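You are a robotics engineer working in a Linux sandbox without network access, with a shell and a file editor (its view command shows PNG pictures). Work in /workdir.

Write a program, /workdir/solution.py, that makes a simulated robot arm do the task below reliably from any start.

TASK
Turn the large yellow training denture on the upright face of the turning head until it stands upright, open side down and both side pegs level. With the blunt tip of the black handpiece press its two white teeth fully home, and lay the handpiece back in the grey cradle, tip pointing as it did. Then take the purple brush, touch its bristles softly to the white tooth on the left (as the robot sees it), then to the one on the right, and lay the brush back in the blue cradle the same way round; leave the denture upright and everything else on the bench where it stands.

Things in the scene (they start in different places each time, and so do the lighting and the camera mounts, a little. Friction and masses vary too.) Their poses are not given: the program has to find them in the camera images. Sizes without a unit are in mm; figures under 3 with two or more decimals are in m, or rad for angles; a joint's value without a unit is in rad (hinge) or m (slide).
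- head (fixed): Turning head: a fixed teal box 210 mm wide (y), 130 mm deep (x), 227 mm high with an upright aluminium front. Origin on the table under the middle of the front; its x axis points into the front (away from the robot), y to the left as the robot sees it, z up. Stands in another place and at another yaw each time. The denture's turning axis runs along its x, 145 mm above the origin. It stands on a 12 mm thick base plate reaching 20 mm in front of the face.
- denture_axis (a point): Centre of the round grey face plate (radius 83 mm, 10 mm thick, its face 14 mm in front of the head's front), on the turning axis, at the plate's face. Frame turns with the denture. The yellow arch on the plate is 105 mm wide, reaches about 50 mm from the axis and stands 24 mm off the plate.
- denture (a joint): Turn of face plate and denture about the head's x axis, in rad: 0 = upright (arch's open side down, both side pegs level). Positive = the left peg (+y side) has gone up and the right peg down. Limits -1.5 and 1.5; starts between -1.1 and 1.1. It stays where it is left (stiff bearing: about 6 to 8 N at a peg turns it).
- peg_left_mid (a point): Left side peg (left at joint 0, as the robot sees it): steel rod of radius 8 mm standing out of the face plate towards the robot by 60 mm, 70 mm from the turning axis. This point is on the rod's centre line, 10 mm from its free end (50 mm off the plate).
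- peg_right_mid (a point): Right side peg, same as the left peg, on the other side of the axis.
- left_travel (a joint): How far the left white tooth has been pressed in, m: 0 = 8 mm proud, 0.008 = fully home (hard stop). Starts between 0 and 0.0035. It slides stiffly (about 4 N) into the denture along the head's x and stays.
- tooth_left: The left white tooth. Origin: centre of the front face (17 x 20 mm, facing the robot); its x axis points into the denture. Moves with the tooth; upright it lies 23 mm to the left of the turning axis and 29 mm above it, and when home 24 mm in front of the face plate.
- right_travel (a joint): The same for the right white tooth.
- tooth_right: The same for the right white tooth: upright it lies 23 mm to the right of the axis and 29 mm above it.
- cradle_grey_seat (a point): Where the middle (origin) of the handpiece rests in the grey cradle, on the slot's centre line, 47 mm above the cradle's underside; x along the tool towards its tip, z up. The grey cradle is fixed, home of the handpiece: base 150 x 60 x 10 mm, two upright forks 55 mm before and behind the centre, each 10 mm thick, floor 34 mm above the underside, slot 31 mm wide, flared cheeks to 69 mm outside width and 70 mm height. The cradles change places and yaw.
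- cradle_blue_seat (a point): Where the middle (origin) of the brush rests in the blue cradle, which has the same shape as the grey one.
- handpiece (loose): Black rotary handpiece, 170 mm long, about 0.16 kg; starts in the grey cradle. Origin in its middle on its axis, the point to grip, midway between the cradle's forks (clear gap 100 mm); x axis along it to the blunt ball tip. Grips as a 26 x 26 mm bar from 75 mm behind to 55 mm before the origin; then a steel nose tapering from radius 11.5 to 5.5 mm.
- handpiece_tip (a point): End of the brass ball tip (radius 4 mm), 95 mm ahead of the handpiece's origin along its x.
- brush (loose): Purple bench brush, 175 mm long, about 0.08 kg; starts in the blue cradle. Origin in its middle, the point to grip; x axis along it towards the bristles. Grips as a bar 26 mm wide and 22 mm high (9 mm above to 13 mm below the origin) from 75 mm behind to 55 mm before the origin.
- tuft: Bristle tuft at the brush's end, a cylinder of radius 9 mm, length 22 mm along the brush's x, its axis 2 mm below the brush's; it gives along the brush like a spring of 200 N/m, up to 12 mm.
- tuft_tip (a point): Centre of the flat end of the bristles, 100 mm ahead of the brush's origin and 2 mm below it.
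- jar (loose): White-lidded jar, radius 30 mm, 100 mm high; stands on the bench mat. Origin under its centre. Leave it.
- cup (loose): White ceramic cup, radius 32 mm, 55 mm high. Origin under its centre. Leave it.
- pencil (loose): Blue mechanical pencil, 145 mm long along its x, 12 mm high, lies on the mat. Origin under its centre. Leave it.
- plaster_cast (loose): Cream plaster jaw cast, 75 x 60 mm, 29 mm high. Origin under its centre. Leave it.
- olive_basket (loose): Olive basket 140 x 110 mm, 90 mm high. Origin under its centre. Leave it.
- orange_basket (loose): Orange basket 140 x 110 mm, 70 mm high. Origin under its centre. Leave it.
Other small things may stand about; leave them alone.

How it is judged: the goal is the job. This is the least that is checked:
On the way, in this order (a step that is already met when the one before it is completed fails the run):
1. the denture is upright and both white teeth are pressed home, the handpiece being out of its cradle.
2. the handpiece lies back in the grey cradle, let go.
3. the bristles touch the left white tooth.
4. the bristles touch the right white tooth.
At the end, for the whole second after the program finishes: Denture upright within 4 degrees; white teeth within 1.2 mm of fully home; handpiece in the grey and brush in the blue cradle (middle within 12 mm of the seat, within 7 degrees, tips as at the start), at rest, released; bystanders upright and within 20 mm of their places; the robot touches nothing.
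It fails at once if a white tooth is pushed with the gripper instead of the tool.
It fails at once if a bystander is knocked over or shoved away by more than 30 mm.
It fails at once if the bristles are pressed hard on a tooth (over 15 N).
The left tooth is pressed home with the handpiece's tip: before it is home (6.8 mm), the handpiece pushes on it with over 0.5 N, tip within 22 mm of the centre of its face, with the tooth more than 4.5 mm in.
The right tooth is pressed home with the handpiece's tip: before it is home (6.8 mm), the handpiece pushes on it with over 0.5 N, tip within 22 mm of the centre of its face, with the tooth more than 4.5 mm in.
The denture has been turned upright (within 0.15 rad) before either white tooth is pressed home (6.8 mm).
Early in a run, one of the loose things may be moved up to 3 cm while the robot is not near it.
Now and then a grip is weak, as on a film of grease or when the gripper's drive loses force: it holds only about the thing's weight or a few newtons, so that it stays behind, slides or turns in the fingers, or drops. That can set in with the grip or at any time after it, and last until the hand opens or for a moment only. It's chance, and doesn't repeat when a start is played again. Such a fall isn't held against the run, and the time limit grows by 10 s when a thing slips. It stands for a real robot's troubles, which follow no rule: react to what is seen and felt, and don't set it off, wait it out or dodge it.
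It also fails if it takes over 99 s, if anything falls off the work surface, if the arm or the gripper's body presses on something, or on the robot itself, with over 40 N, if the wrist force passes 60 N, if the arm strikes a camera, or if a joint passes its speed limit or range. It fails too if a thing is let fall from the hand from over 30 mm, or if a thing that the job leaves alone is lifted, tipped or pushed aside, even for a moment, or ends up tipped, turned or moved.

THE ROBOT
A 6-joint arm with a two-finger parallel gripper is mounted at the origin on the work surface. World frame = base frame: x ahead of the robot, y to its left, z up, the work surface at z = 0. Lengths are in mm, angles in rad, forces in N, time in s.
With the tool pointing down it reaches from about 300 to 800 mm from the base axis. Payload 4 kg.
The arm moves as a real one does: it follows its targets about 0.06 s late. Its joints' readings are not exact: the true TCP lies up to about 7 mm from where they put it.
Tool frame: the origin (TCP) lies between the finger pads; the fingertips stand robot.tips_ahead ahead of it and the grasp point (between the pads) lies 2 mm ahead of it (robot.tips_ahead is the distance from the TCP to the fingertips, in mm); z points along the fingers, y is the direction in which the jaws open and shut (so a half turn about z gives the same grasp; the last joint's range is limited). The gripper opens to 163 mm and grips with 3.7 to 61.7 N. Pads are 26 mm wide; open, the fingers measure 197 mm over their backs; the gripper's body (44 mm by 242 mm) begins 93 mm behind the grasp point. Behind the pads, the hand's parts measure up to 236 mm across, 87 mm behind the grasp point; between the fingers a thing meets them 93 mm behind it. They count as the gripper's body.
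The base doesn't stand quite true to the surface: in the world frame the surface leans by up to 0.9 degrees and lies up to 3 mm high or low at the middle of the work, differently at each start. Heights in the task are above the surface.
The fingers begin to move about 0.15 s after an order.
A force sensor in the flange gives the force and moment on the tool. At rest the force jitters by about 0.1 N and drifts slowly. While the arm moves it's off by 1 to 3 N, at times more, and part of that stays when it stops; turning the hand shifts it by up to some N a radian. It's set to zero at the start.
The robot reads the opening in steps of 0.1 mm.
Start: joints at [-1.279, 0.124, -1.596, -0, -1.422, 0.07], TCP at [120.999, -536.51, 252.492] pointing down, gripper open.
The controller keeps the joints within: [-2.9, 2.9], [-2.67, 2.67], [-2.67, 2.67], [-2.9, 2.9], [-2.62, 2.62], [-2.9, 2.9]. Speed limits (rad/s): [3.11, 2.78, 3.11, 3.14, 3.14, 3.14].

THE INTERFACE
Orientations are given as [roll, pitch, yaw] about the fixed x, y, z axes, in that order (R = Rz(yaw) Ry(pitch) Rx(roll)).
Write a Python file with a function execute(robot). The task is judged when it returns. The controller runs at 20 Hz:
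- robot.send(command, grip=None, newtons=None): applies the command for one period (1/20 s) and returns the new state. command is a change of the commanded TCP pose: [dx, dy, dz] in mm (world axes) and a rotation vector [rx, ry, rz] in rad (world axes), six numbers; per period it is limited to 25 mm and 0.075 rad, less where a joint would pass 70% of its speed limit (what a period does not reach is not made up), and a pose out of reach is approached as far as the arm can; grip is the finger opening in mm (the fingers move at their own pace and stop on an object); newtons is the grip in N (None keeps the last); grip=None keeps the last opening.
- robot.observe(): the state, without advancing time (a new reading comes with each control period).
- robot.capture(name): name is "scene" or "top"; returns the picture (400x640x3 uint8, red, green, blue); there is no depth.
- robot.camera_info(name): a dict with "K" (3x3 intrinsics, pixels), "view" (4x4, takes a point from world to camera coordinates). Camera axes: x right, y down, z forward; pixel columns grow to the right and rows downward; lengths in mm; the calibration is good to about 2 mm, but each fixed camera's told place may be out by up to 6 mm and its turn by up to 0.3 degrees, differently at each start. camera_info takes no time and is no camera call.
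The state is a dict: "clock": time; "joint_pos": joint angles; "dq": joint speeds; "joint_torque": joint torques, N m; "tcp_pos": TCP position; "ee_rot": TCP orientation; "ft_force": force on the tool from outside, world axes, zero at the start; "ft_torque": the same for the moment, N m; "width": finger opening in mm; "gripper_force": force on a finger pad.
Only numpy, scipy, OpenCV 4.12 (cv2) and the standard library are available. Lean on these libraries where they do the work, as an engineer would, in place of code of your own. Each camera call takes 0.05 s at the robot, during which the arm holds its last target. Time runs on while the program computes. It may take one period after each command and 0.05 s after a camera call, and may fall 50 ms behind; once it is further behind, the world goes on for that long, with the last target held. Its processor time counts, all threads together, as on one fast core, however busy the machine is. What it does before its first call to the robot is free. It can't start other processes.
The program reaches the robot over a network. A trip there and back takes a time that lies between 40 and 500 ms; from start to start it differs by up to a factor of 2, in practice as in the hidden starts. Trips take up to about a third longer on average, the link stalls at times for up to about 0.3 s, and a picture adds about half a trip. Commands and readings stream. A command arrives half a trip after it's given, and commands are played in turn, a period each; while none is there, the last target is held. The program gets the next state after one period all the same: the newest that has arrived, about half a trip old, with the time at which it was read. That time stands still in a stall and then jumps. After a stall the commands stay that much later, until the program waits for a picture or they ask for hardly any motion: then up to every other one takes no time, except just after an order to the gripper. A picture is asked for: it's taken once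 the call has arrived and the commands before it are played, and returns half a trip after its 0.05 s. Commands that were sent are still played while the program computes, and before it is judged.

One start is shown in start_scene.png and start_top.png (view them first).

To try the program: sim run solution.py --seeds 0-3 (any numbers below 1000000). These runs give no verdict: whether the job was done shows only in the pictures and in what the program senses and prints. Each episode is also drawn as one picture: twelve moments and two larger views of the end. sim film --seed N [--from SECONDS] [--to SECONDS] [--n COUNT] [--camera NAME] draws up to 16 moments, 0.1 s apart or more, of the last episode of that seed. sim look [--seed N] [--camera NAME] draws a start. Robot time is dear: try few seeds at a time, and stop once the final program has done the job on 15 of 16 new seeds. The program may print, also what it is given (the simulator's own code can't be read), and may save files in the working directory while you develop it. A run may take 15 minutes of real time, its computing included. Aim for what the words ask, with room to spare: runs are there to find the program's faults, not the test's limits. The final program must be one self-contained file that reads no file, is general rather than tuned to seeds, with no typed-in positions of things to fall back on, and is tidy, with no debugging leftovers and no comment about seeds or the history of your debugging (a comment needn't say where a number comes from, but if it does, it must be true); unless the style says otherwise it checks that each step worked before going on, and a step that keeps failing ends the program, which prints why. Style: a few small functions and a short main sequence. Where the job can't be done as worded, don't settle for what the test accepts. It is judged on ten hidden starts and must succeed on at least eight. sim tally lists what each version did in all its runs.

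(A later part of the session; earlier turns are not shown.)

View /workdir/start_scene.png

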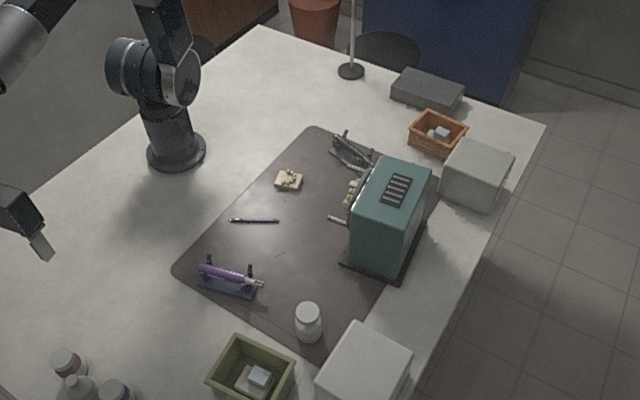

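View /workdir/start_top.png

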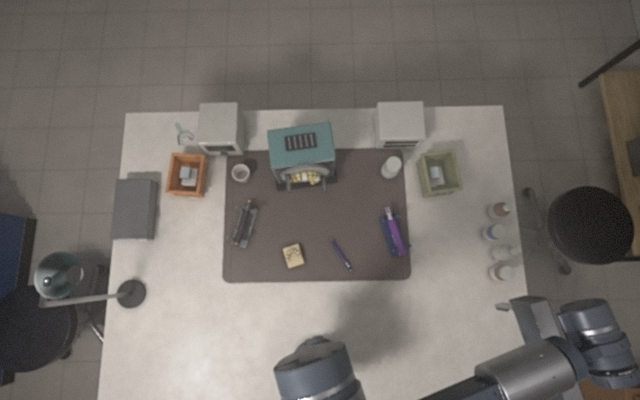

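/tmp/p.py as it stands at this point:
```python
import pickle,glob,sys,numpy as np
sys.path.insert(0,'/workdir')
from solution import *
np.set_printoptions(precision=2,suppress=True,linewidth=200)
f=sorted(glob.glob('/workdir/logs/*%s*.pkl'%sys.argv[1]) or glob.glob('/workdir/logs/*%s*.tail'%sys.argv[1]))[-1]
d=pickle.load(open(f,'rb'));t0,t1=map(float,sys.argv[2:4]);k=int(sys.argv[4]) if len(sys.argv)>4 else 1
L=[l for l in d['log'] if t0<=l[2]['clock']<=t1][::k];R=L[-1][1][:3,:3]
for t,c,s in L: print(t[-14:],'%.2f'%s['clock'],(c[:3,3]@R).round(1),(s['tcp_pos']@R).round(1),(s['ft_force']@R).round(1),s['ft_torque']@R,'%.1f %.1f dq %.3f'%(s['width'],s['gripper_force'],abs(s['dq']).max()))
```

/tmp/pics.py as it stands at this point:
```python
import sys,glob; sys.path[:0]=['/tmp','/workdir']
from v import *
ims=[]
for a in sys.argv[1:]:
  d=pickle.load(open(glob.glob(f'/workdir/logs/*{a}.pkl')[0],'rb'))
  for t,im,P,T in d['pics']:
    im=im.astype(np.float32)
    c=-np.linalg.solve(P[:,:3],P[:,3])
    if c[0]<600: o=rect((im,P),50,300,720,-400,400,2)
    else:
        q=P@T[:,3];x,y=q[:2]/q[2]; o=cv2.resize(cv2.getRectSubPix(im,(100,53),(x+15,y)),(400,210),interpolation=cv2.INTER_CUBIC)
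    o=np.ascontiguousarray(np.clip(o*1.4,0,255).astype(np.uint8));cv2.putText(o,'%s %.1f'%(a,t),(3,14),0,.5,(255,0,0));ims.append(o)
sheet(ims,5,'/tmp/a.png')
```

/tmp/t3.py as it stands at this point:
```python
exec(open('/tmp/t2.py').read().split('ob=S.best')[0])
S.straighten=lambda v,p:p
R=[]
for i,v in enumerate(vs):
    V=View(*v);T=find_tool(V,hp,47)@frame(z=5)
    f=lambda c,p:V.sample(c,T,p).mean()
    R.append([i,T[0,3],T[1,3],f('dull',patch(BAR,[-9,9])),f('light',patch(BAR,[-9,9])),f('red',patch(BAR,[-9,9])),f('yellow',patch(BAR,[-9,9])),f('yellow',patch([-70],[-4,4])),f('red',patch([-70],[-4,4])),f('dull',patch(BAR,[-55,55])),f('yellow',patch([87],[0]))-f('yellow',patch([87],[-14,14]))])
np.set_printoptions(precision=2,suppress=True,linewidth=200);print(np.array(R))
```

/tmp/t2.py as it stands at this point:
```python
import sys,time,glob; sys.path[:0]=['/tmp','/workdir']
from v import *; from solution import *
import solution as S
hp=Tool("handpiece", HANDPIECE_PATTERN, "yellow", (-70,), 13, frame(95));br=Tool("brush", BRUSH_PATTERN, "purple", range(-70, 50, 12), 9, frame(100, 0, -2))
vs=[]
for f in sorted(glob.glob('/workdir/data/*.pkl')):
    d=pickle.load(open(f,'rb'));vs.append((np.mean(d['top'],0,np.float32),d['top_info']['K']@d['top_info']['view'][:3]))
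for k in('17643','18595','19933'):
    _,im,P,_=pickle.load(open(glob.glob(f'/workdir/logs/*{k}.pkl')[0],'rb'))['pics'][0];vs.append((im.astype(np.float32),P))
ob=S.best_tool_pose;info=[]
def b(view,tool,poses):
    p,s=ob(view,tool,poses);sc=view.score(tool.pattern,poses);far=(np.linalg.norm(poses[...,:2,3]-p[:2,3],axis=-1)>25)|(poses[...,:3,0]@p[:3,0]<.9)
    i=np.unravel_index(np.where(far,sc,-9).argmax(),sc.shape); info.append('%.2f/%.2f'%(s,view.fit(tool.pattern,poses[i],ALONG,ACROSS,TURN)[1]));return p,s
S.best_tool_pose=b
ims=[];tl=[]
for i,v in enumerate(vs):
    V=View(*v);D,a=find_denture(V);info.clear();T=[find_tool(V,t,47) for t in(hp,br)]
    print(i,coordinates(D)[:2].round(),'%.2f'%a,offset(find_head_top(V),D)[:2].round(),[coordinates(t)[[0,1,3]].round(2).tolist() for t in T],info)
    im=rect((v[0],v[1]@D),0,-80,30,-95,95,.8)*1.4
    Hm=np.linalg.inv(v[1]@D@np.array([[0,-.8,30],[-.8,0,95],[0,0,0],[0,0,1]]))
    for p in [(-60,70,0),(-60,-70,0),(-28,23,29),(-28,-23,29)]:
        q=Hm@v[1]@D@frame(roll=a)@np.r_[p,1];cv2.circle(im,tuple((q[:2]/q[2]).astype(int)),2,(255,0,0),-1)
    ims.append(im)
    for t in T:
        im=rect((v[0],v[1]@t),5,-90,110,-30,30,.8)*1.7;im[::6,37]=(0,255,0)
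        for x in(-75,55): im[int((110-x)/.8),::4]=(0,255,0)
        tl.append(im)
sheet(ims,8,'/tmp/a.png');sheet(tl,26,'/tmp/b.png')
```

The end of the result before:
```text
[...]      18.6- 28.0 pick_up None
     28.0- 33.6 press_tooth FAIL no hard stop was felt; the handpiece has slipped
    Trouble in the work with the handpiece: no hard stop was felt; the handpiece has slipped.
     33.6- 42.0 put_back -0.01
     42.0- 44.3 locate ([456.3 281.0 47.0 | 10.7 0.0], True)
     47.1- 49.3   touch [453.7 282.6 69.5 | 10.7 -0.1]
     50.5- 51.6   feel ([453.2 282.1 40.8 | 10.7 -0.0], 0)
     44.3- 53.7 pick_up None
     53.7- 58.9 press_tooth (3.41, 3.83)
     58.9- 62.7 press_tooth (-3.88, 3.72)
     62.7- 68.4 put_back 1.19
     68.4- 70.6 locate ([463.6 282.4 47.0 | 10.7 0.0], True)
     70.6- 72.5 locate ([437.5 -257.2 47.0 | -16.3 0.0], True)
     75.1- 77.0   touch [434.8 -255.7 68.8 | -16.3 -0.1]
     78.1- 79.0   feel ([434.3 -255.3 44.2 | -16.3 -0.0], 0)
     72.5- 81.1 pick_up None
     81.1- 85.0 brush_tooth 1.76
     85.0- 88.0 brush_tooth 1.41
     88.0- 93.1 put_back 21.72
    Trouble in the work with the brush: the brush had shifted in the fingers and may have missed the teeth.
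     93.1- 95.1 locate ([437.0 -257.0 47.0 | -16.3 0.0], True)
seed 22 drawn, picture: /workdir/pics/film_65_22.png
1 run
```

```bash
cd /workdir; ls -t logs | head -6; python3 /tmp/p.py 26890 73 77.5 2; python3 /tmp/p.py 28311 80 93 4 | cut -c1-140;  python3 /tmp/p.py 25340 23.5 27 2;python3 /tmp/p.py 25340 45.5 48.5 2
```

```bash
cd /workdir; sim film --seed 20 --from 35 --to 50 --n 12; sim film --seed 22 --from 80 --to 93 --n 12
```

```text
1799228879436_28311.pkl
1799228879436_28311.tail
1799228762936_26890.pkl
1799228762936_26890.tail
1799228622269_25340.pkl
1799228622269_25340.tail
pick_up/feel 73.03 [ 293.6 -398.4   16.4] [ 293.3 -398.6   17.2] [-1.4  2.3  0.1] [-0.   -0.03 -0.02] 26.2 3.7 dq 0.002
pick_up/feel 73.13 [ 293.6 -398.4   16.4] [ 293.3 -398.6   17.2] [-1.9  2.3 -0.4] [-0.03 -0.02 -0.03] 26.2 3.7 dq 0.002
pick_up 73.23 [ 293.6 -398.4   16.4] [ 293.3 -398.6   17.2] [-1.6  2.4  0.4] [-0.04 -0.02 -0.03] 26.0 2.5 dq 0.002
pick_up 73.34 [ 293.6 -398.4   16.4] [ 293.3 -398.6   17.2] [-1.8  1.6 -0. ] [-0.04 -0.03 -0.04] 26.0 2.5 dq 0.001
pick_up 73.44 [ 293.6 -398.4   16.4] [ 293.3 -398.6   17.2] [-2.   2.3  0.4] [-0.04 -0.02 -0.04] 26.0 2.5 dq 0.001
pick_up 73.53 [ 293.6 -398.4   16.4] [ 293.3 -398.6   17.2] [-2.1  1.7 -0.1] [-0.04 -0.04 -0.04] 26.0 2.5 dq 0.001
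pick_up 73.63 [ 293.6 -398.4   16.4] [ 293.3 -398.7   17.3] [-1.8  2.4 -0.4] [-0.   -0.02 -0.03] 26.0 2.5 dq 0.002
pick_up 73.73 [ 293.6 -398.4   16.4] [ 293.4 -398.7   17.3] [-2.  2. -0.] [ 0.01 -0.01 -0.03] 26.0 2.5 dq 0.001
pick_up 73.83 [ 293.6 -398.4   16.4] [ 293.3 -398.7   17.3] [-1.7  1.9  0.3] [-0.08 -0.04 -0.02] 26.0 2.5 dq 0.005
pick_up 73.93 [ 293.6 -398.4   16.4] [ 293.3 -398.7   17.2] [-2.2  2.   0.6] [-0.08 -0.05 -0.02] 26.0 2.5 dq 0.001
pick_up 74.03 [ 293.6 -398.4   16.4] [ 293.3 -398.7   17.2] [-2.   1.7  0.4] [-0.08 -0.03 -0.02] 26.0 2.5 dq 0.001
pick_up 74.13 [ 293.6 -398.4   16.4] [ 293.3 -398.6   17.2] [-1.7  2.   0.4] [-0.08 -0.06 -0.02] 26.0 2.5 dq 0.001
pick_up 74.23 [ 293.6 -398.4   16.4] [ 293.3 -398.7   17.3] [-2.2  1.6  0.4] [-0.09 -0.05 -0.01] 26.0 2.5 dq 0.001
pick_up 74.33 [ 293.6 -398.4   16.4] [ 293.3 -398.7   17.2] [-1.5  2.2  0.3] [-0.08 -0.04 -0.03] 26.0 2.5 dq 0.001
pick_up 74.43 [ 293.6 -398.4   16.4] [ 293.3 -398.6   17.2] [-2.   1.8  0.3] [-0.04 -0.05 -0.01] 27.4 0.0 dq 0.002
pick_up 74.53 [ 293.6 -398.4   16.4] [ 293.3 -398.6   17.2] [-1.7  2.4  0.3] [-0.03 -0.04 -0.03] 37.8 0.0 dq 0.002
pick_up 74.64 [ 293.6 -398.4   16.4] [ 293.3 -398.6   17.2] [-2.   1.8  0.1] [-0.06 -0.04 -0.02] 39.8 0.0 dq 0.001
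pick_up 74.73 [ 293.6 -398.4   16.4] [ 293.3 -398.6   17.2] [-1.9  2.4  0.4] [-0.03 -0.02 -0.01] 40.0 0.0 dq 0.002
pick_up 74.83 [ 293.6 -398.4   16.4] [ 293.3 -398.6   17.2] [-1.8  2.3  0.3] [-0.05 -0.03 -0.02] 38.6 0.0 dq 0.001
pick_up 74.93 [ 293.6 -398.4   16.4] [ 293.3 -398.7   17.2] [-1.8  2.2  0.8] [-0.03 -0.   -0.03] 26.2 3.7 dq 0.002
pick_up 75.04 [ 293.6 -398.4   16.4] [ 293.3 -398.7   17.3] [-1.9  1.7  0.7] [-0.06 -0.01 -0.03] 26.2 3.7 dq 0.001
pick_up 75.13 [ 293.6 -398.4   16.4] [ 293.3 -398.6   17.2] [-2.2  2.5  0.3] [ 0.02 -0.02 -0.02] 26.0 2.7 dq 0.003
pick_up 75.24 [ 293.6 -398.4   16.4] [ 293.3 -398.6   17.2] [-2.   2.3  0.2] [-0.   -0.02 -0.03] 26.0 2.4 dq 0.001
pick_up 75.33 [ 293.6 -398.4   16.4] [ 293.3 -398.6   17.2] [-2.3  2.4  0.1] [-0.   -0.03 -0.01] 26.0 2.4 dq 0.001
pick_up 75.44 [ 293.6 -398.4   16.4] [ 293.3 -398.6   17.2] [-1.8  2.5  0.3] [ 0.01 -0.   -0.03] 26.0 2.4 dq 0.001
pick_up 75.53 [ 293.6 -398.4   16.4] [ 293.3 -398.6   17.2] [-1.8  2.1  0.2] [ 0.   -0.01 -0.03] 26.0 2.4 dq 0.001
pick_up 75.64 [ 293.6 -398.4   16.4] [ 293.3 -398.6   17.2] [-2.   2.   0.4] [ 0.01 -0.04 -0.03] 26.0 2.4 dq 0.001
pick_up 75.74 [ 293.6 -398.4   16.4] [ 293.3 -398.6   17.2] [-1.8  2.5  0.4] [ 0.   -0.01 -0.02] 26.0 2.4 dq 0.002
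pick_up 75.84 [ 293.6 -398.4   16.4] [ 293.3 -398.6   17.2] [-2.   2.1  0.5] [-0.04 -0.02 -0.04] 34.8 0.0 dq 0.001
pick_up 75.94 [ 293.6 -398.4   16.4] [ 293.3 -398.6   17.2] [-1.9  2.   0.5] [-0.04 -0.03 -0.02] 39.3 0.0 dq 0.002
pick_up 76.03 [ 293.6 -398.4   16.4] [ 293.3 -398.6   17.2] [-1.7  2.3  0.2] [-0.05 -0.02 -0.02] 39.9 0.0 dq 0.001
pick_up 76.14 [ 293.6 -398.4   16.4] [ 293.3 -398.6   17.2] [-2.   2.2  0.3] [-0.04 -0.01 -0.03] 40.0 0.0 dq 0.001
pick_up 76.23 [ 293.6 -398.4   16.4] [ 293.3 -398.6   17.2] [-1.8  2.5  0.1] [-0.03 -0.04 -0.03] 32.0 0.0 dq 0.001
pick_up 76.33 [ 293.6 -398.4   16.4] [ 293.3 -398.7   17.2] [-2.1  1.7  0.9] [-0.05 -0.03 -0.03] 26.2 3.7 dq 0.002
pick_up 76.43 [ 293.6 -398.4   16.4] [ 293.3 -398.7   17.3] [-1.7  2.   0.9] [-0.05 -0.03 -0.03] 26.2 3.7 dq 0.001
pick_up 76.53 [ 293.6 -398.4   16.4] [ 293.4 -398.7   17.3] [-1.3  1.3  2.1] [-0.12 -0.14 -0.03] 25.9 34.9 dq 0.001
pick_up 76.64 [ 293.6 -398.4   16.4] [ 293.4 -398.7   17.3] [-1.7  1.8  0.1] [-0.05 -0.05 -0.02] 25.9 34.9 dq 0.002
pick_up 76.73 [ 293.6 -398.4   16.4] [ 293.3 -398.7   17.3] [-1.8  2.1  0.3] [-0.06 -0.06 -0.03] 25.9 34.9 dq 0.001
pick_up 76.83 [ 293.6 -398.4   16.4] [ 293.4 -398.7   17.3] [-1.6  2.1  0.1] [-0.05 -0.04 -0.01] 25.9 34.9 dq 0.001
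pick_up 76.93 [ 293.6 -398.4   18.4] [ 293.3 -398.7   17.3] [-1.8  1.8  0.2] [-0.06 -0.05 -0.03] 25.9 34.9 dq 0.001
pick_up 77.03 [ 293.6 -398.4   27.5] [ 293.3 -398.7   17.3] [-1.8  1.8 -0.7] [-0.01 -0.   -0.02] 25.9 34.9 dq 0.005
pick_up 77.14 [ 293.6 -398.4   40.3] [ 293.  -398.3   19.7] [-1.8  2.4 -1.2] [-0.05 -0.02 -0.02] 25.9 34.9 dq 0.183
pick_up 77.24 [ 293.6 -398.4   50.7] [ 291.  -396.    28.8] [-2.2  2.4 -1.1] [ 0.02  0.02 -0.02] 25.9 34.9 dq 0.279
pick_up 77.34 [ 293.6 -398.4   60.1] [ 292.  -397.    43.6] [-1.2  2.3 -0.1] [-0.03 -0.02 -0.03] 25.9 34.9 dq 0.238
pick_up 77.43 [ 293.6 -398.4   75.2] [ 293.8 -399.1   55.5] [-1.7  1.5 -0.7] [-0.07 -0.03 -0.01] 25.9 34.9 dq 0.191
pick_up 80.01 [ 488.8 -122.8   44.1] [ 489.  -123.1   44.6] [ 1.8  0.9 -1.1] [ 0.2  -0.    0.01] 25.9 35.0 dq 0.001
pick_up 80.21 [ 488.8 -122.8   61.3] [ 489.2 -123.2   45. ] [ 1.6  1.5 -2.4] [0.33 0.09 0.03] 25.9 35.0 dq 0.025
pick_up 80.41 [ 488.8 -122.8   82.9] [ 488.7 -123.1   62.9] [ 2.8 -0.1 -2. ] [ 0.14 -0.01 -0.01] 25.9 35.0 dq 0.273
pick_up 80.61 [ 488.8 -122.8  113.3] [ 490.8 -123.5   88. ] [ 2.6 -0.2 -0.5] [-0.01 -0.06 -0.07] 25.9 35.0 dq 0.217
pick_up 80.81 [ 488.8 -122.8  151.1] [ 487.6 -122.9  115.3] [ 1.8 -0.8 -1.7] [ 0.   -0.03 -0.06] 25.9 35.0 dq 0.415
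pick_up 81.01 [ 488.8 -122.8  164.9] [ 490.1 -123.3  155.8] [ 1.9 -1.1 -0. ] [-0.04 -0.02 -0.08] 25.9 35.0 dq 0.273
brush_tooth 81.21 [ 487.8 -119.9  165. ] [ 490.  -123.3  167.5] [ 1.9 -0.4 -1.2] [-0.02 -0.01 -0.05] 25.9 35.0 dq 0.012
brush_tooth 81.41 [479.5 -94.5 165.4] [ 489.3 -119.9  166.5] [ 2.2 -1.8 -0.2] [-0.09 -0.08 -0.07] 25.9 35.0 dq 0.110
brush_tooth 81.61 [462.3 -42.2 166.2] [478.6 -92.2 164.7] [ 1.8  0.1 -1.7] [-0.06 -0.07 -0.08] 25.9 35.0 dq 0.420
brush_tooth 81.81 [441.8  20.3 167.1] [460.9 -38.3 166.7] [ 3.6 -1.7 -0.9] [-0.03 -0.05 -0.1 ] 25.9 35.0 dq 0.677
brush_tooth 82.01 [425.5  69.8 167.8] [440.   24.7 168.2] [ 1.8  0.6 -1.4] [ 0.02 -0.02 -0.09] 25.9 35.0 dq 0.703
brush_tooth 82.21 [420.8  92.5 168.1] [424.2  73.4 169.1] [ 3.   0.6 -1.3] [ 0.05 -0.02 -0.09] 25.9 35.0 dq 0.433
brush_tooth 82.41 [443.5 103.1 168.1] [419.2  93.8 168.6] [ 1.6  0.1 -1. ] [ 0.01  0.06 -0.11] 25.9 35.0 dq 0.140
brush_tooth 82.61 [463.6 110.7 168.1] [443.3 102.7 168.9] [ 2.9  1.7 -0.2] [ 0.01 -0.07 -0.09] 25.9 35.0 dq 0.498
brush_tooth 82.81 [464.6 111.1 168.1] [463.5 109.8 166.6] [ 3.7  0.5 -0.8] [ 0.04 -0.13 -0.08] 25.9 35.0 dq 0.084
brush_tooth 83.01 [464.6 111.1 168.1] [465.  110.7 169.6] [ 2.6  0.2 -0.9] [-0.   -0.04 -0.1 ] 25.9 35.0 dq 0.036
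brush_tooth 83.21 [466.4 111.8 168.1] [465.4 111.  170.5] [ 2.9  0.1 -0.6] [-0.   -0.02 -0.09] 25.9 35.0 dq 0.003
brush_tooth 83.41 [468.3 112.5 168.1] [465.2 111.1 168.7] [ 2.3  0.  -1. ] [-0.01 -0.01 -0.09] 25.9 35.0 dq 0.049
brush_tooth 83.61 [470.2 113.2 168.1] [468.2 112.  168.5] [ 2.8  0.  -0.6] [-0.   -0.05 -0.09] 25.9 35.0 dq 0.040
brush_tooth 83.81 [472.1 113.9 168.1] [470.5 112.8 168.8] [ 2.6 -0.  -1.1] [-0.02 -0.04 -0.1 ] 25.9 35.0 dq 0.029
brush_tooth 84.01 [473.9 114.6 168.1] [472.4 113.5 168.9] [ 2.1  0.2 -0.8] [ 0.   -0.02 -0.08] 25.9 35.0 dq 0.029
brush_tooth 84.21 [475.8 115.3 168.1] [474.3 114.3 168.9] [ 2.6 -0.2 -0.7] [-0.01 -0.02 -0.1 ] 25.9 35.0 dq 0.027
brush_tooth 84.41 [477.7 116.  168.1] [476.2 115.  168.9] [ 1.8 -0.2 -0.4] [-0.02  0.05 -0.08] 25.9 35.0 dq 0.028
brush_tooth 84.61 [479.1 116.6 168.1] [478.1 115.7 168.9] [ 1.7  0.3 -0.3] [-0.04  0.11 -0.09] 25.9 35.0 dq 0.028
brush_tooth 84.80 [479.1 116.6 168.1] [479.5 116.2 168.8] [ 1.6 -0.4 -0.3] [-0.04  0.15 -0.07] 25.9 35.0 dq 0.003
brush_tooth 85.01 [478.7 116.4 168.1] [479.5 116.2 168.8] [ 1.7 -0.2 -0.5] [-0.06  0.16 -0.08] 25.9 35.0 dq 0.001
brush_tooth 85.21 [464.6 111.  168.1] [479.5 116.2 169. ] [ 2.1 -0.2 -1. ] [-0.08  0.14 -0.1 ] 25.9 35.0 dq 0.039
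brush_tooth 85.41 [467.   96.9 168.1] [464.3 111.2 168.8] [ 1.5  0.3 -0.7] [-0.01  0.02 -0.1 ] 25.9 35.0 dq 0.283
brush_tooth 85.61 [478.6  72.7 168.1] [466.3  96.3 170.2] [2.1 0.8 0.4] [ 0.05 -0.02 -0.07] 25.9 35.0 dq 0.317
brush_tooth 85.81 [480.9  68.1 168.1] [479.5  70.2 167.9] [ 3.5  0.1 -0.3] [-0.06 -0.1  -0.08] 25.9 35.0 dq 0.182
brush_tooth 86.01 [480.9  68.1 168.1] [481.3  66.1 167.7] [ 2.5  0.5 -0.5] [ 0.02 -0.05 -0.07] 25.9 35.0 dq 0.004
brush_tooth 86.21 [481.8  68.4 168.1] [481.5  66.5 168.7] [ 3.2  0.8 -0.1] [ 0.   -0.06 -0.09] 25.9 35.0 dq 0.010
brush_tooth 86.41 [483.7  69.1 168.1] [481.7  67.6 169.2] [ 3.   0.2 -0.2] [ 0.02 -0.03 -0.11] 25.9 35.0 dq 0.017
brush_tooth 86.61 [485.6  69.8 168.1] [484.2  68.7 169.7] [ 2.7  0.3 -0.4] [ 0.01 -0.04 -0.08] 25.9 35.0 dq 0.042
brush_tooth 86.81 [487.4  70.5 168.1] [486.   69.4 168.9] [ 2.4  0.2 -0.8] [-0.01 -0.06 -0.08] 25.9 35.0 dq 0.029
brush_tooth 87.01 [489.3  71.2 168.1] [487.9  70.2 169. ] [ 2.7  0.2 -1. ] [ 0.   -0.05 -0.09] 25.9 35.0 dq 0.028
brush_tooth 87.21 [491.2  72.  168.1] [489.8  70.9 169. ] [ 2.6 -0.5 -0.9] [-0.01 -0.05 -0.08] 25.9 35.0 dq 0.027
brush_tooth 87.41 [493.   72.7 168.1] [491.7  71.6 168.9] [ 2.6 -0.1 -0.9] [-0.03  0.01 -0.09] 25.9 35.0 dq 0.027
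brush_tooth 87.61 [494.9  73.4 168.1] [493.6  72.3 168.9] [ 2.1 -0.3 -0.8] [-0.04  0.08 -0.08] 25.9 35.0 dq 0.027
brush_tooth 87.81 [494.9  73.4 168.1] [495.4  73.  168.9] [ 1.8  0.1 -0.3] [-0.02  0.13 -0.07] 25.9 35.0 dq 0.016
brush_tooth 88.01 [494.9  73.4 168.1] [495.4  73.  168.8] [ 2.1 -0.1 -0.2] [-0.05  0.13 -0.1 ] 25.9 35.0 dq 0.002
put_back 88.21 [485.2  69.7 167.5] [495.4  73.  168.8] [ 2.  -0.5 -0.2] [-0.08  0.12 -0.1 ] 25.9 35.0 dq 0.001
put_back 88.41 [456.6  58.8 165.8] [485.2  70.5 168.1] [ 2.6  0.2 -1.5] [ 0.04 -0.13 -0.08] 25.9 35.0 dq 0.389
put_back 88.61 [446.   44.2 164.2] [453.9  59.5 166.8] [ 1.9  0.5 -0.1] [-0.   0.  -0.1] 25.9 35.0 dq 0.416
put_back 88.81 [455.6   6.5 161. ] [445.7  43.6 166.8] [ 3.6  0.3 -0.1] [ 0.06 -0.03 -0.1 ] 25.9 35.0 dq 0.302
put_back 89.01 [470.  -49.5 156.2] [455.1   3.5 160.7] [ 1.4  0.6 -0.5] [ 0.04 -0.04 -0.08] 25.9 35.0 dq 0.584
put_back 89.21 [482.6 -98.7 152.1] [469.7 -53.5 155.9] [ 4.9  1.5 -0.2] [-0.01 -0.06 -0.06] 25.9 35.0 dq 0.604
put_back 89.40 [ 488.4 -121.3  142.8] [ 481.6 -100.7  151.2] [ 3.3 -0.4 -0.5] [-0.07 -0.06 -0.06] 25.9 35.0 dq 0.368
put_back 89.61 [ 488.9 -123.1  109.5] [ 489.7 -123.2  142.5] [ 2.3 -0.9  1.3] [-0.05 -0.03 -0.08] 25.9 35.0 dq 0.243
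put_back 89.81 [ 488.9 -123.1   77.2] [ 491.4 -124.2  110.3] [ 1.9 -1.2  1.4] [ 0.01 -0.05 -0.08] 25.9 35.0 dq 0.398
put_back 90.01 [ 488.9 -123.1   70.6] [ 488.8 -123.7   76.1] [ 1.2 -0.6 -1. ] [ 0.   -0.05 -0.07] 25.9 35.0 dq 0.178
put_back 90.21 [ 488.9 -123.1   70.6] [ 488.9 -123.7   70.7] [ 2.2 -0.3 -0.3] [ 0.   -0.07 -0.07] 25.9 35.0 dq 0.008
put_back 90.41 [ 488.9 -123.1   69. ] [ 489.3 -123.8   71.6] [ 2.2 -0.5 -0.1] [ 0.   -0.04 -0.07] 25.9 35.0 dq 0.004
put_back 90.61 [ 488.9 -123.1   67.4] [ 490.4 -124.    71.5] [ 2.  -0.8 -0.6] [-0.01 -0.04 -0.06] 25.9 35.0 dq 0.034
put_back 90.81 [ 488.9 -123.1   65. ] [ 489.4 -123.8   69.1] [ 2.  -0.7 -0.6] [-0.   -0.04 -0.08] 25.9 35.0 dq 0.011
put_back 91.01 [ 488.9 -123.1   62.6] [ 489.5 -123.8   66.4] [ 2.4 -0.9  4.8] [-0.06 -0.36 -0.07] 25.9 35.0 dq 0.021
put_back 91.20 [ 488.9 -123.1   60.2] [ 489.  -123.7   63.6] [ 2.8  2.  -0.7] [ 0.54 -0.13  0.07] 26.1 3.7 dq 0.023
put_back 91.41 [ 488.9 -123.1   57. ] [ 488.9 -123.7   60.8] [2.1 2.6 0.4] [ 0.57 -0.02  0.08] 26.2 3.7 dq 0.034
put_back 91.61 [ 488.9 -123.1   53.8] [ 489.1 -123.7   57.6] [1.8 2.2 0. ] [ 0.54 -0.05  0.09] 26.2 3.7 dq 0.033
put_back 91.81 [ 488.9 -123.1   50.6] [ 489.1 -123.6   54.4] [2.5 1.1 0.1] [ 0.27 -0.07  0.01] 26.2 3.7 dq 0.031
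put_back 92.01 [ 488.9 -123.1   47.4] [ 489.1 -123.6   51.2] [ 2.1  1.  -0.3] [ 0.22 -0.05 -0.01] 26.2 3.7 dq 0.034
put_back 92.21 [ 488.9 -123.1   45.2] [ 489.1 -123.6   48. ] [2.2 0.2 0.3] [ 0.19 -0.07 -0.02] 26.2 3.7 dq 0.034
put_back 92.41 [ 488.9 -123.1   48. ] [ 488.9 -123.6   45.7] [ 1.9  0.3 -0.4] [ 0.1  -0.02 -0.03] 26.2 3.7 dq 0.011
put_back 92.61 [ 488.9 -123.1   48. ] [ 488.4 -123.5   46.7] [2.2 0.1 0.1] [-0.01 -0.04 -0.07] 26.2 3.7 dq 0.018
put_back 92.81 [ 488.9 -123.1   48. ] [ 488.3 -123.4   47.5] [ 2.4 -0.5 -0.5] [-0.   -0.06 -0.08] 26.2 3.7 dq 0.004
pick_up/feel 23.54 [500.9  96.7  41.5] [499.9  95.8  41.1] [-7.  -6.7  0.3] [-0.08  0.08 -0.11] 48.0 0.0 dq 0.021
pick_up/feel 23.64 [500.9  96.7  41.5] [500.2  95.9  41.8] [-7.2 -6.5  0. ] [-0.06  0.09 -0.11] 48.0 0.0 dq 0.006
pick_up/feel 23.74 [500.9  96.7  41.5] [500.3  95.9  41.9] [-7.2 -6.6 -0.4] [-0.07  0.07 -0.1 ] 48.0 0.0 dq 0.001
pick_up/feel 23.84 [500.9  96.7  41.5] [500.3  95.9  41.9] [-6.7 -6.8 -0.2] [-0.08  0.08 -0.09] 48.0 0.0 dq 0.002
pick_up/feel 23.94 [500.9  96.7  41.5] [500.3  95.9  41.9] [-7.3 -6.7 -0.2] [-0.08  0.08 -0.09] 46.6 0.0 dq 0.001
pick_up/feel 24.04 [500.9  96.7  41.5] [500.3  95.9  41.9] [-6.8 -6.8 -0.7] [-0.09  0.08 -0.09] 31.3 0.0 dq 0.005
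pick_up/feel 24.13 [500.9  96.7  41.5] [500.3  96.   41.9] [-7.  -6.8 -0.3] [-0.1   0.08 -0.1 ] 26.1 3.7 dq 0.002
pick_up/feel 24.24 [500.9  96.7  41.5] [500.3  96.   41.9] [-7.1 -6.8  0.1] [-0.1   0.09 -0.09] 26.1 3.7 dq 0.000
pick_up 24.34 [500.9  96.7  41.5] [500.4  96.   42. ] [-7.2 -6.8 -0.7] [-0.1   0.13 -0.1 ] 26.0 3.3 dq 0.005
pick_up 24.44 [500.9  96.7  41.5] [500.7  96.1  42.2] [-7.5 -6.9 -0.5] [-0.1   0.11 -0.09] 26.0 3.3 dq 0.003
pick_up 24.54 [500.9  96.7  41.5] [500.8  96.2  42.2] [-7.7 -7.  -0.4] [-0.1   0.11 -0.1 ] 26.0 3.3 dq 0.001
pick_up 24.64 [500.9  96.7  41.5] [500.8  96.2  42.3] [-7.6 -6.7 -0.6] [-0.12  0.13 -0.1 ] 26.0 3.3 dq 0.001
pick_up 24.74 [500.9  96.7  41.5] [500.8  96.2  42.3] [-7.5 -6.9 -0.4] [-0.1   0.12 -0.11] 26.0 3.3 dq 0.001
pick_up 24.84 [500.9  96.7  41.5] [500.8  96.2  42.3] [-7.  -6.7 -0.9] [-0.12  0.11 -0.11] 26.0 3.3 dq 0.001
pick_up 24.94 [500.9  96.7  41.5] [500.8  96.3  42.3] [-7.4 -7.  -0.5] [-0.11  0.07 -0.1 ] 26.0 3.3 dq 0.002
pick_up 25.04 [500.9  96.7  41.5] [500.8  96.3  42.3] [-7.5 -6.7 -0.5] [-0.11  0.1  -0.1 ] 26.0 3.3 dq 0.001
pick_up 25.14 [500.9  96.7  41.5] [500.8  96.3  42.3] [-7.7 -6.8 -0.8] [-0.13  0.09 -0.09] 26.0 3.3 dq 0.001
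pick_up 25.24 [500.9  96.7  41.5] [500.9  96.3  42.3] [-7.7 -6.8 -0.8] [-0.12  0.09 -0.09] 26.0 3.3 dq 0.001
pick_up 25.34 [500.9  96.7  41.5] [500.8  96.3  42.3] [-7.1 -6.6 -0.8] [-0.12  0.1  -0.11] 26.0 3.3 dq 0.001
pick_up 25.44 [500.9  96.7  41.5] [500.8  96.3  42.3] [-7.4 -6.7 -0.8] [-0.14  0.12 -0.1 ] 26.0 3.3 dq 0.001
pick_up 25.54 [500.9  96.7  41.5] [500.9  96.3  42.3] [-7.1 -6.6 -0.7] [-0.06  0.1  -0.1 ] 33.9 0.0 dq 0.001
pick_up 25.63 [500.9  96.7  41.5] [500.9  96.3  42.3] [-7.4 -6.7 -0.2] [-0.06  0.1  -0.1 ] 39.1 0.0 dq 0.001
pick_up 25.74 [500.9  96.7  41.5] [500.9  96.3  42.3] [-7.3 -6.4 -0.2] [-0.09  0.08 -0.11] 39.9 0.0 dq 0.001
pick_up 25.84 [500.9  96.7  41.5] [500.9  96.3  42.3] [-7.2 -6.6 -0.4] [-0.08  0.08 -0.12] 38.5 0.0 dq 0.001
pick_up 25.94 [500.9  96.7  41.5] [500.9  96.3  42.3] [-7.3 -6.5 -0.2] [-0.08  0.13 -0.1 ] 26.1 3.7 dq 0.003
pick_up 26.04 [500.9  96.7  41.5] [500.9  96.3  42.3] [-7.1 -6.6  0.4] [-0.09  0.09 -0.11] 26.1 3.7 dq 0.001
pick_up 26.14 [500.9  96.7  41.5] [500.9  96.3  42.3] [-7.5 -6.3 -0. ] [-0.09  0.08 -0.1 ] 26.1 3.7 dq 0.001
pick_up 26.24 [500.9  96.7  41.5] [500.9  96.3  42.3] [-7.6 -6.7  0.7] [-0.11  0.1  -0.1 ] 25.9 34.9 dq 0.001
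pick_up 26.34 [500.9  96.7  41.5] [500.9  96.3  42.3] [-7.4 -6.8  0.6] [-0.09  0.09 -0.1 ] 25.9 34.9 dq 0.002
pick_up 26.44 [500.9  96.7  41.5] [500.9  96.3  42.3] [-7.6 -7.   0.8] [-0.12  0.1  -0.11] 25.9 34.9 dq 0.001
pick_up 26.54 [500.9  96.7  41.5] [500.9  96.3  42.3] [-7.1 -7.   0.5] [-0.11  0.1  -0.1 ] 25.9 34.9 dq 0.001
pick_up 26.64 [500.9  96.7  43.5] [500.9  96.3  42.3] [-7.4 -6.7  0.7] [-0.11  0.09 -0.11] 25.9 34.9 dq 0.002
pick_up 26.74 [500.9  96.7  52.6] [501.1  96.3  42.8] [-6.9 -7.1 -2.6] [-0.06  0.07 -0.11] 25.9 34.9 dq 0.031
pick_up 26.84 [500.9  96.7  65.4] [500.1  96.1  48.3] [-7.1 -6.6 -2.2] [-0.09  0.08 -0.09] 25.9 34.9 dq 0.245
pick_up 26.94 [500.9  96.7  75.9] [500.4  96.2  61.7] [-6.9 -7.3 -1.4] [-0.07  0.09 -0.11] 25.9 34.9 dq 0.264
pick_up/feel 45.53 [ 378.1 -272.2   34.7] [ 378.9 -272.9   38.1] [-9.4 -6.6 -1.8] [-0.04  0.14 -0.15] 48.0 0.0 dq 0.168
pick_up/feel 45.63 [ 378.1 -272.2   34.7] [ 376.6 -271.5   33. ] [-8.8 -6.5 -0.8] [-0.07  0.09 -0.15] 48.0 0.2 dq 0.015
pick_up/feel 45.73 [ 378.1 -272.2   34.7] [ 377.1 -271.8   33.7] [-8.6 -6.2 -0.5] [-0.05  0.11 -0.13] 48.0 0.0 dq 0.025
pick_up/feel 45.83 [ 378.1 -272.2   34.7] [ 377.7 -272.1   34.8] [-8.  -5.9 -0.1] [-0.    0.05 -0.13] 48.0 0.2 dq 0.019
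pick_up/feel 45.93 [ 378.1 -272.2   34.7] [ 377.9 -272.3   35.4] [-8.3 -6.7 -0.4] [-0.03  0.1  -0.14] 48.0 0.1 dq 0.006
pick_up/feel 46.03 [ 378.1 -272.2   34.7] [ 378.  -272.3   35.4] [-8.4 -5.9 -0.2] [-0.    0.11 -0.14] 43.8 0.1 dq 0.002
pick_up/feel 46.13 [ 378.1 -272.2   34.7] [ 378.2 -272.4   35.5] [-9.  -6.1  4.3] [-0.02  0.14 -0.15] 37.2 3.4 dq 0.002
pick_up/feel 46.23 [ 378.1 -272.2   34.7] [ 378.2 -272.5   35.6] [-9.  -6.1  3.6] [ 0.01  0.19 -0.17] 37.2 3.2 dq 0.001
pick_up/feel 46.33 [ 378.1 -272.2   34.7] [ 378.2 -272.5   35.6] [-9.3 -6.2  3.6] [ 0.01  0.17 -0.17] 37.2 3.2 dq 0.002
pick_up 46.43 [ 378.1 -272.2   34.7] [ 378.2 -272.5   35.6] [-9.  -6.3  3.5] [-0.    0.18 -0.17] 37.2 3.2 dq 0.001
pick_up 46.53 [ 378.1 -272.2   34.7] [ 378.2 -272.5   35.6] [-9.2 -6.3  3.2] [-0.01  0.18 -0.17] 37.2 3.2 dq 0.001
pick_up 46.63 [ 378.1 -272.2   34.7] [ 378.2 -272.4   35.6] [-9.  -6.2  3.6] [ 0.01  0.19 -0.16] 37.2 3.2 dq 0.002
pick_up 46.73 [ 378.1 -272.2   34.7] [ 378.2 -272.4   35.6] [-8.9 -6.3  3.3] [-0.    0.17 -0.16] 37.2 3.2 dq 0.001
pick_up 46.83 [ 378.1 -272.2   34.7] [ 378.1 -272.5   35.6] [-9.3 -6.   3.4] [ 0.03  0.16 -0.16] 37.1 3.2 dq 0.006
pick_up 46.93 [ 378.1 -272.2   34.7] [ 378.1 -272.6   35.6] [-9.  -5.8  3.3] [ 0.05  0.16 -0.17] 37.0 3.2 dq 0.003
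pick_up 47.03 [ 378.1 -272.2   34.7] [ 378.8 -273.5   36.8] [-9.7 -6.7 28.5] [-0.11  0.18 -0.27] 21.8 32.8 dq 0.018
pick_up 47.13 [ 378.1 -272.2   34.7] [ 378.9 -273.6   37.2] [-10.   -5.5  23.6] [ 0.04  0.22 -0.27] 20.4 32.2 dq 0.008
pick_up 47.23 [ 378.1 -272.2   34.7] [ 379.  -273.6   37.2] [-9.7 -6.  24.1] [-0.04  0.2  -0.27] 20.4 32.4 dq 0.002
pick_up 47.33 [ 378.1 -272.2   35. ] [ 379.  -273.6   37.2] [-9.8 -6.  24.1] [-0.04  0.18 -0.27] 20.4 32.4 dq 0.002
pick_up 47.43 [ 378.1 -272.2   40.4] [ 379.  -273.6   37.2] [-9.5 -6.  24.1] [-0.03  0.2  -0.27] 20.4 32.4 dq 0.001
pick_up 47.53 [ 378.1 -272.2   52.2] [ 378.9 -273.6   37.9] [-8.1 -6.3  9.2] [-0.19 -0.02 -0.22] 18.8 28.0 dq 0.069
pick_up 47.63 [ 377.8 -272.9   39.7] [ 376.1 -271.9   43.3] [-8.7 -5.7  0.2] [-0.07  0.05 -0.13] 8.5 22.7 dq 0.286
pick_up 47.73 [ 377.8 -272.9   39.7] [ 377.1 -272.5   55.1] [-10.3  -5.8   5.3] [-0.    0.22 -0.13] 1.0 0.0 dq 0.182
pick_up 47.83 [ 377.8 -272.9   39.7] [ 382.3 -275.6   47.5] [-7.6 -6.6 -0.6] [-0.09  0.04 -0.14] 0.4 0.0 dq 0.215
pick_up 47.93 [ 377.8 -272.9   39.7] [ 378.5 -273.3   40.5] [-9.5 -7.  -0. ] [-0.06  0.12 -0.15] 0.4 0.0 dq 0.047
pick_up 48.03 [ 377.8 -272.9   39.7] [ 377.9 -273.    39.8] [-9.1 -6.2  0.3] [-0.06  0.11 -0.16] 0.4 0.0 dq 0.002
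locate 48.13 [ 377.8 -272.9   41. ] [ 377.9 -273.1   40. ] [-8.8 -6.6  0.1] [-0.07  0.11 -0.15] 0.4 0.0 dq 0.008
locate 48.23 [ 377.8 -272.9   48.1] [ 377.9 -273.4   40.5] [-9.4 -6.5  0. ] [-0.06  0.11 -0.14] 0.4 0.0 dq 0.021
locate 48.33 [ 377.8 -272.9   63.1] [ 377.  -273.1   42.9] [-9.  -6.9 -0.1] [-0.08  0.08 -0.13] 0.4 0.0 dq 0.174
locate 48.43 [ 377.8 -272.9   84.5] [ 374.1 -271.3   51.4] [-10.3  -5.9  -1.4] [-0.04  0.14 -0.15] 0.4 0.0 dq 0.337
```

```text
picture: /workdir/pics/part_0_20.png
picture: /workdir/pics/part_1_22.png
```

View /workdir/pics/part_0_20.png

```bash
cd /workdir; python3 /tmp/p.py 28311 78.8 80.3 2;python3 /tmp/pics.py 25340 26890 28311; cat > /tmp/e.py <<'E'
exec(open('/tmp/t2.py').read().split('vs=[]')[0])
ob=S.best_tool_pose
for k in sys.argv[1:]:
    d=pickle.load(open(glob.glob(f'/workdir/logs/*{k}.pkl')[0],'rb'))
    for j,(t,im,P,_) in enumerate(d['pics']):
        V=View(im.astype(np.float32),P);o=[]
        for tool in(hp,br):
            S.best_tool_pose=ob
            if j==0: tool.seen_seat=find_tool(V,tool,47)
            def b(*a):
                p,s=ob(*a);x=offset(tool.seen_seat,p);o.append('%.2f(%.0f %.0f %.1f)'%(s,x[0],x[1],np.degrees(x[3])));return p,s
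            S.best_tool_pose=b;find_in_cradle(V,tool)
            try: find_tool(V,tool,13)
            except Failure: pass
        print(k,'%.1f'%t,*o)
E
python3 /tmp/e.py 25340 26890 28311
```

View /tmp/a.png

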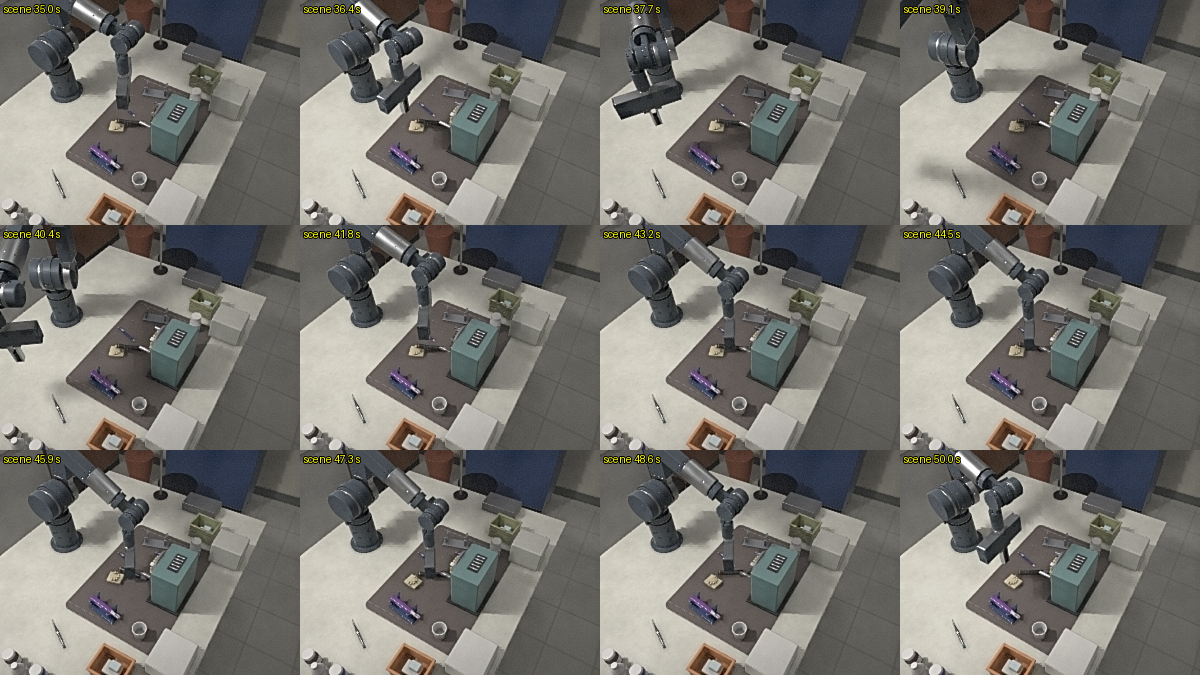

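```text
pick_up/feel 78.81 [ 488.8 -122.8   43.8] [ 488.5 -123.1   44.2] [ 1.6 -0.7  0.7] [-0.06 -0.02 -0.04] 26.0 3.7 dq 0.004
pick_up/feel 78.91 [ 488.8 -122.8   43.8] [ 488.5 -123.1   44.2] [ 2.4 -0.1  0.4] [-0.01 -0.07 -0.06] 26.0 3.7 dq 0.001
pick_up/feel 79.01 [ 488.8 -122.8   43.8] [ 488.5 -123.1   44.2] [ 1.9 -0.1  0.3] [-0.01 -0.07 -0.06] 26.0 3.7 dq 0.002
pick_up 79.10 [ 488.8 -122.8   43.8] [ 488.5 -123.1   44.2] [ 2.4 -0.2  0.3] [-0.   -0.06 -0.05] 26.0 3.7 dq 0.002
pick_up 79.20 [ 488.8 -122.8   43.8] [ 488.5 -123.1   44.2] [ 2.3 -0.3  0.4] [-0.   -0.06 -0.07] 26.0 3.7 dq 0.002
pick_up 79.31 [ 488.8 -122.8   43.8] [ 488.5 -123.1   44.2] [ 2.2 -0.5  0.3] [ 0.   -0.06 -0.06] 26.0 3.7 dq 0.002
pick_up 79.41 [ 488.8 -122.8   43.8] [ 488.5 -123.1   44.2] [ 1.7 -0.1 -0.2] [-0.   -0.02 -0.05] 26.0 3.7 dq 0.003
pick_up 79.51 [ 488.8 -122.8   43.8] [ 488.7 -123.1   44.3] [ 1.9 -0.1 -0.1] [ 0.03 -0.03 -0.05] 26.0 3.7 dq 0.003
pick_up 79.60 [ 488.8 -122.8   43.8] [ 488.8 -123.1   44.4] [ 2.2 -0.  -0.2] [ 0.1   0.   -0.03] 26.0 3.7 dq 0.002
pick_up 79.71 [ 488.8 -122.8   43.8] [ 488.9 -123.1   44.5] [ 2.2  0.8 -1. ] [ 0.12 -0.03 -0.03] 25.9 35.0 dq 0.001
pick_up 79.81 [ 488.8 -122.8   43.8] [ 488.9 -123.1   44.5] [ 2.   0.7 -0.7] [ 0.14 -0.01 -0.03] 25.9 35.0 dq 0.002
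pick_up 79.91 [ 488.8 -122.8   43.8] [ 489.  -123.1   44.6] [ 2.1  0.9 -0.9] [ 0.18  0.01 -0.01] 25.9 35.0 dq 0.001
pick_up 80.01 [ 488.8 -122.8   44.1] [ 489.  -123.1   44.6] [ 1.8  0.9 -1.1] [ 0.2  -0.    0.01] 25.9 35.0 dq 0.001
pick_up 80.11 [ 488.8 -122.8   49.5] [ 489.  -123.1   44.6] [ 2.1  0.7 -0.9] [ 0.19  0.02 -0.02] 25.9 35.0 dq 0.001
pick_up 80.21 [ 488.8 -122.8   61.3] [ 489.2 -123.2   45. ] [ 1.6  1.5 -2.4] [0.33 0.09 0.03] 25.9 35.0 dq 0.025
25340 0.0 0.85(0 -0 -0.0) 0.85(4 4 -0.1) 0.71(0 -0 0.1) 0.70(6 -8 0.3)
25340 17.6 0.84(0 0 0.4) 0.84(4 4 0.3) 0.55(1 1 -1.1) 0.55(8 -7 -1.1)
25340 36.1 0.44(-86 15 1.3) 0.55(1 -305 174.4) 0.55(1 1 -1.2) 0.55(8 -7 -0.9)
25340 38.7 0.46(-47 18 -0.1) 0.83(-62 -254 16.0) 0.71(0 -0 0.3) 0.70(6 -8 0.4)
25340 49.5 0.39(-90 -28 1.1) 0.68(42 -258 147.7) 0.55(0 1 -1.1) 0.55(7 -7 -1.5)
25340 52.2 0.45(-67 18 -0.6) 0.84(-66 -240 16.3) 0.71(-0 -0 0.1) 0.70(6 -8 0.3)
25340 74.8 0.86(-1 1 0.5) 0.86(4 5 0.6) 0.55(1 1 -1.2) 0.55(8 -7 -0.9)
25340 76.2 0.82(0 2 -0.4) 0.82(5 6 -0.3) 0.74(0 -1 0.5) 0.73(6 -9 0.6)
26890 0.0 0.75(0 0 -0.1) 0.74(0 8 -0.4) 0.77(0 -0 0.0) 0.76(5 -8 0.0)
26890 19.0 0.74(0 0 -0.4) 0.75(0 8 -0.3) 0.62(4 1 0.1) 0.65(9 -7 0.0)
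26890 43.9 0.76(0 0 -0.9) 0.75(1 8 -1.2) 0.64(4 0 0.3) 0.67(9 -7 0.1)
26890 45.6 0.76(0 0 -0.9) 0.76(1 8 -1.0) 0.78(0 0 -0.1) 0.76(5 -8 -0.2)
26890 59.9 0.76(0 0 -0.9) 0.76(1 8 -1.1) 0.22(-2 2 -1.0) 0.68(51 338 59.5)
26890 63.1 0.76(0 0 -0.8) 0.76(1 8 -1.0) 0.22(-2 1 -2.3) 0.73(48 338 57.8)
26890 93.0 0.75(0 -0 -1.1) 0.75(1 8 -1.3) 0.77(-4 -0 0.0) 0.76(1 -8 0.1)
28311 0.0 0.89(-0 0 -0.0) 0.89(5 7 0.2) 0.80(0 0 0.1) 0.78(6 -6 -0.2)
28311 18.6 0.89(-0 -0 0.0) 0.89(5 7 0.0) 0.55(-3 1 -1.6) 0.49(4 -4 -2.5)
28311 44.3 0.88(-7 -0 -0.9) 0.88(-2 7 -1.0) 0.53(-2 3 -2.8) 0.39(83 -29 -12.7)
28311 70.6 0.89(0 -0 -0.5) 0.89(5 7 -0.5) 0.54(-2 2 -2.2) 0.48(5 -3 -3.3)
28311 72.5 0.85(1 -0 -0.5) 0.85(6 7 -0.4) 0.80(0 0 0.2) 0.79(6 -6 0.2)
28311 95.1 0.86(1 -0 -0.5) 0.86(6 7 -0.5) 0.80(-0 -3 -0.1) 0.79(7 -9 -0.1)
```

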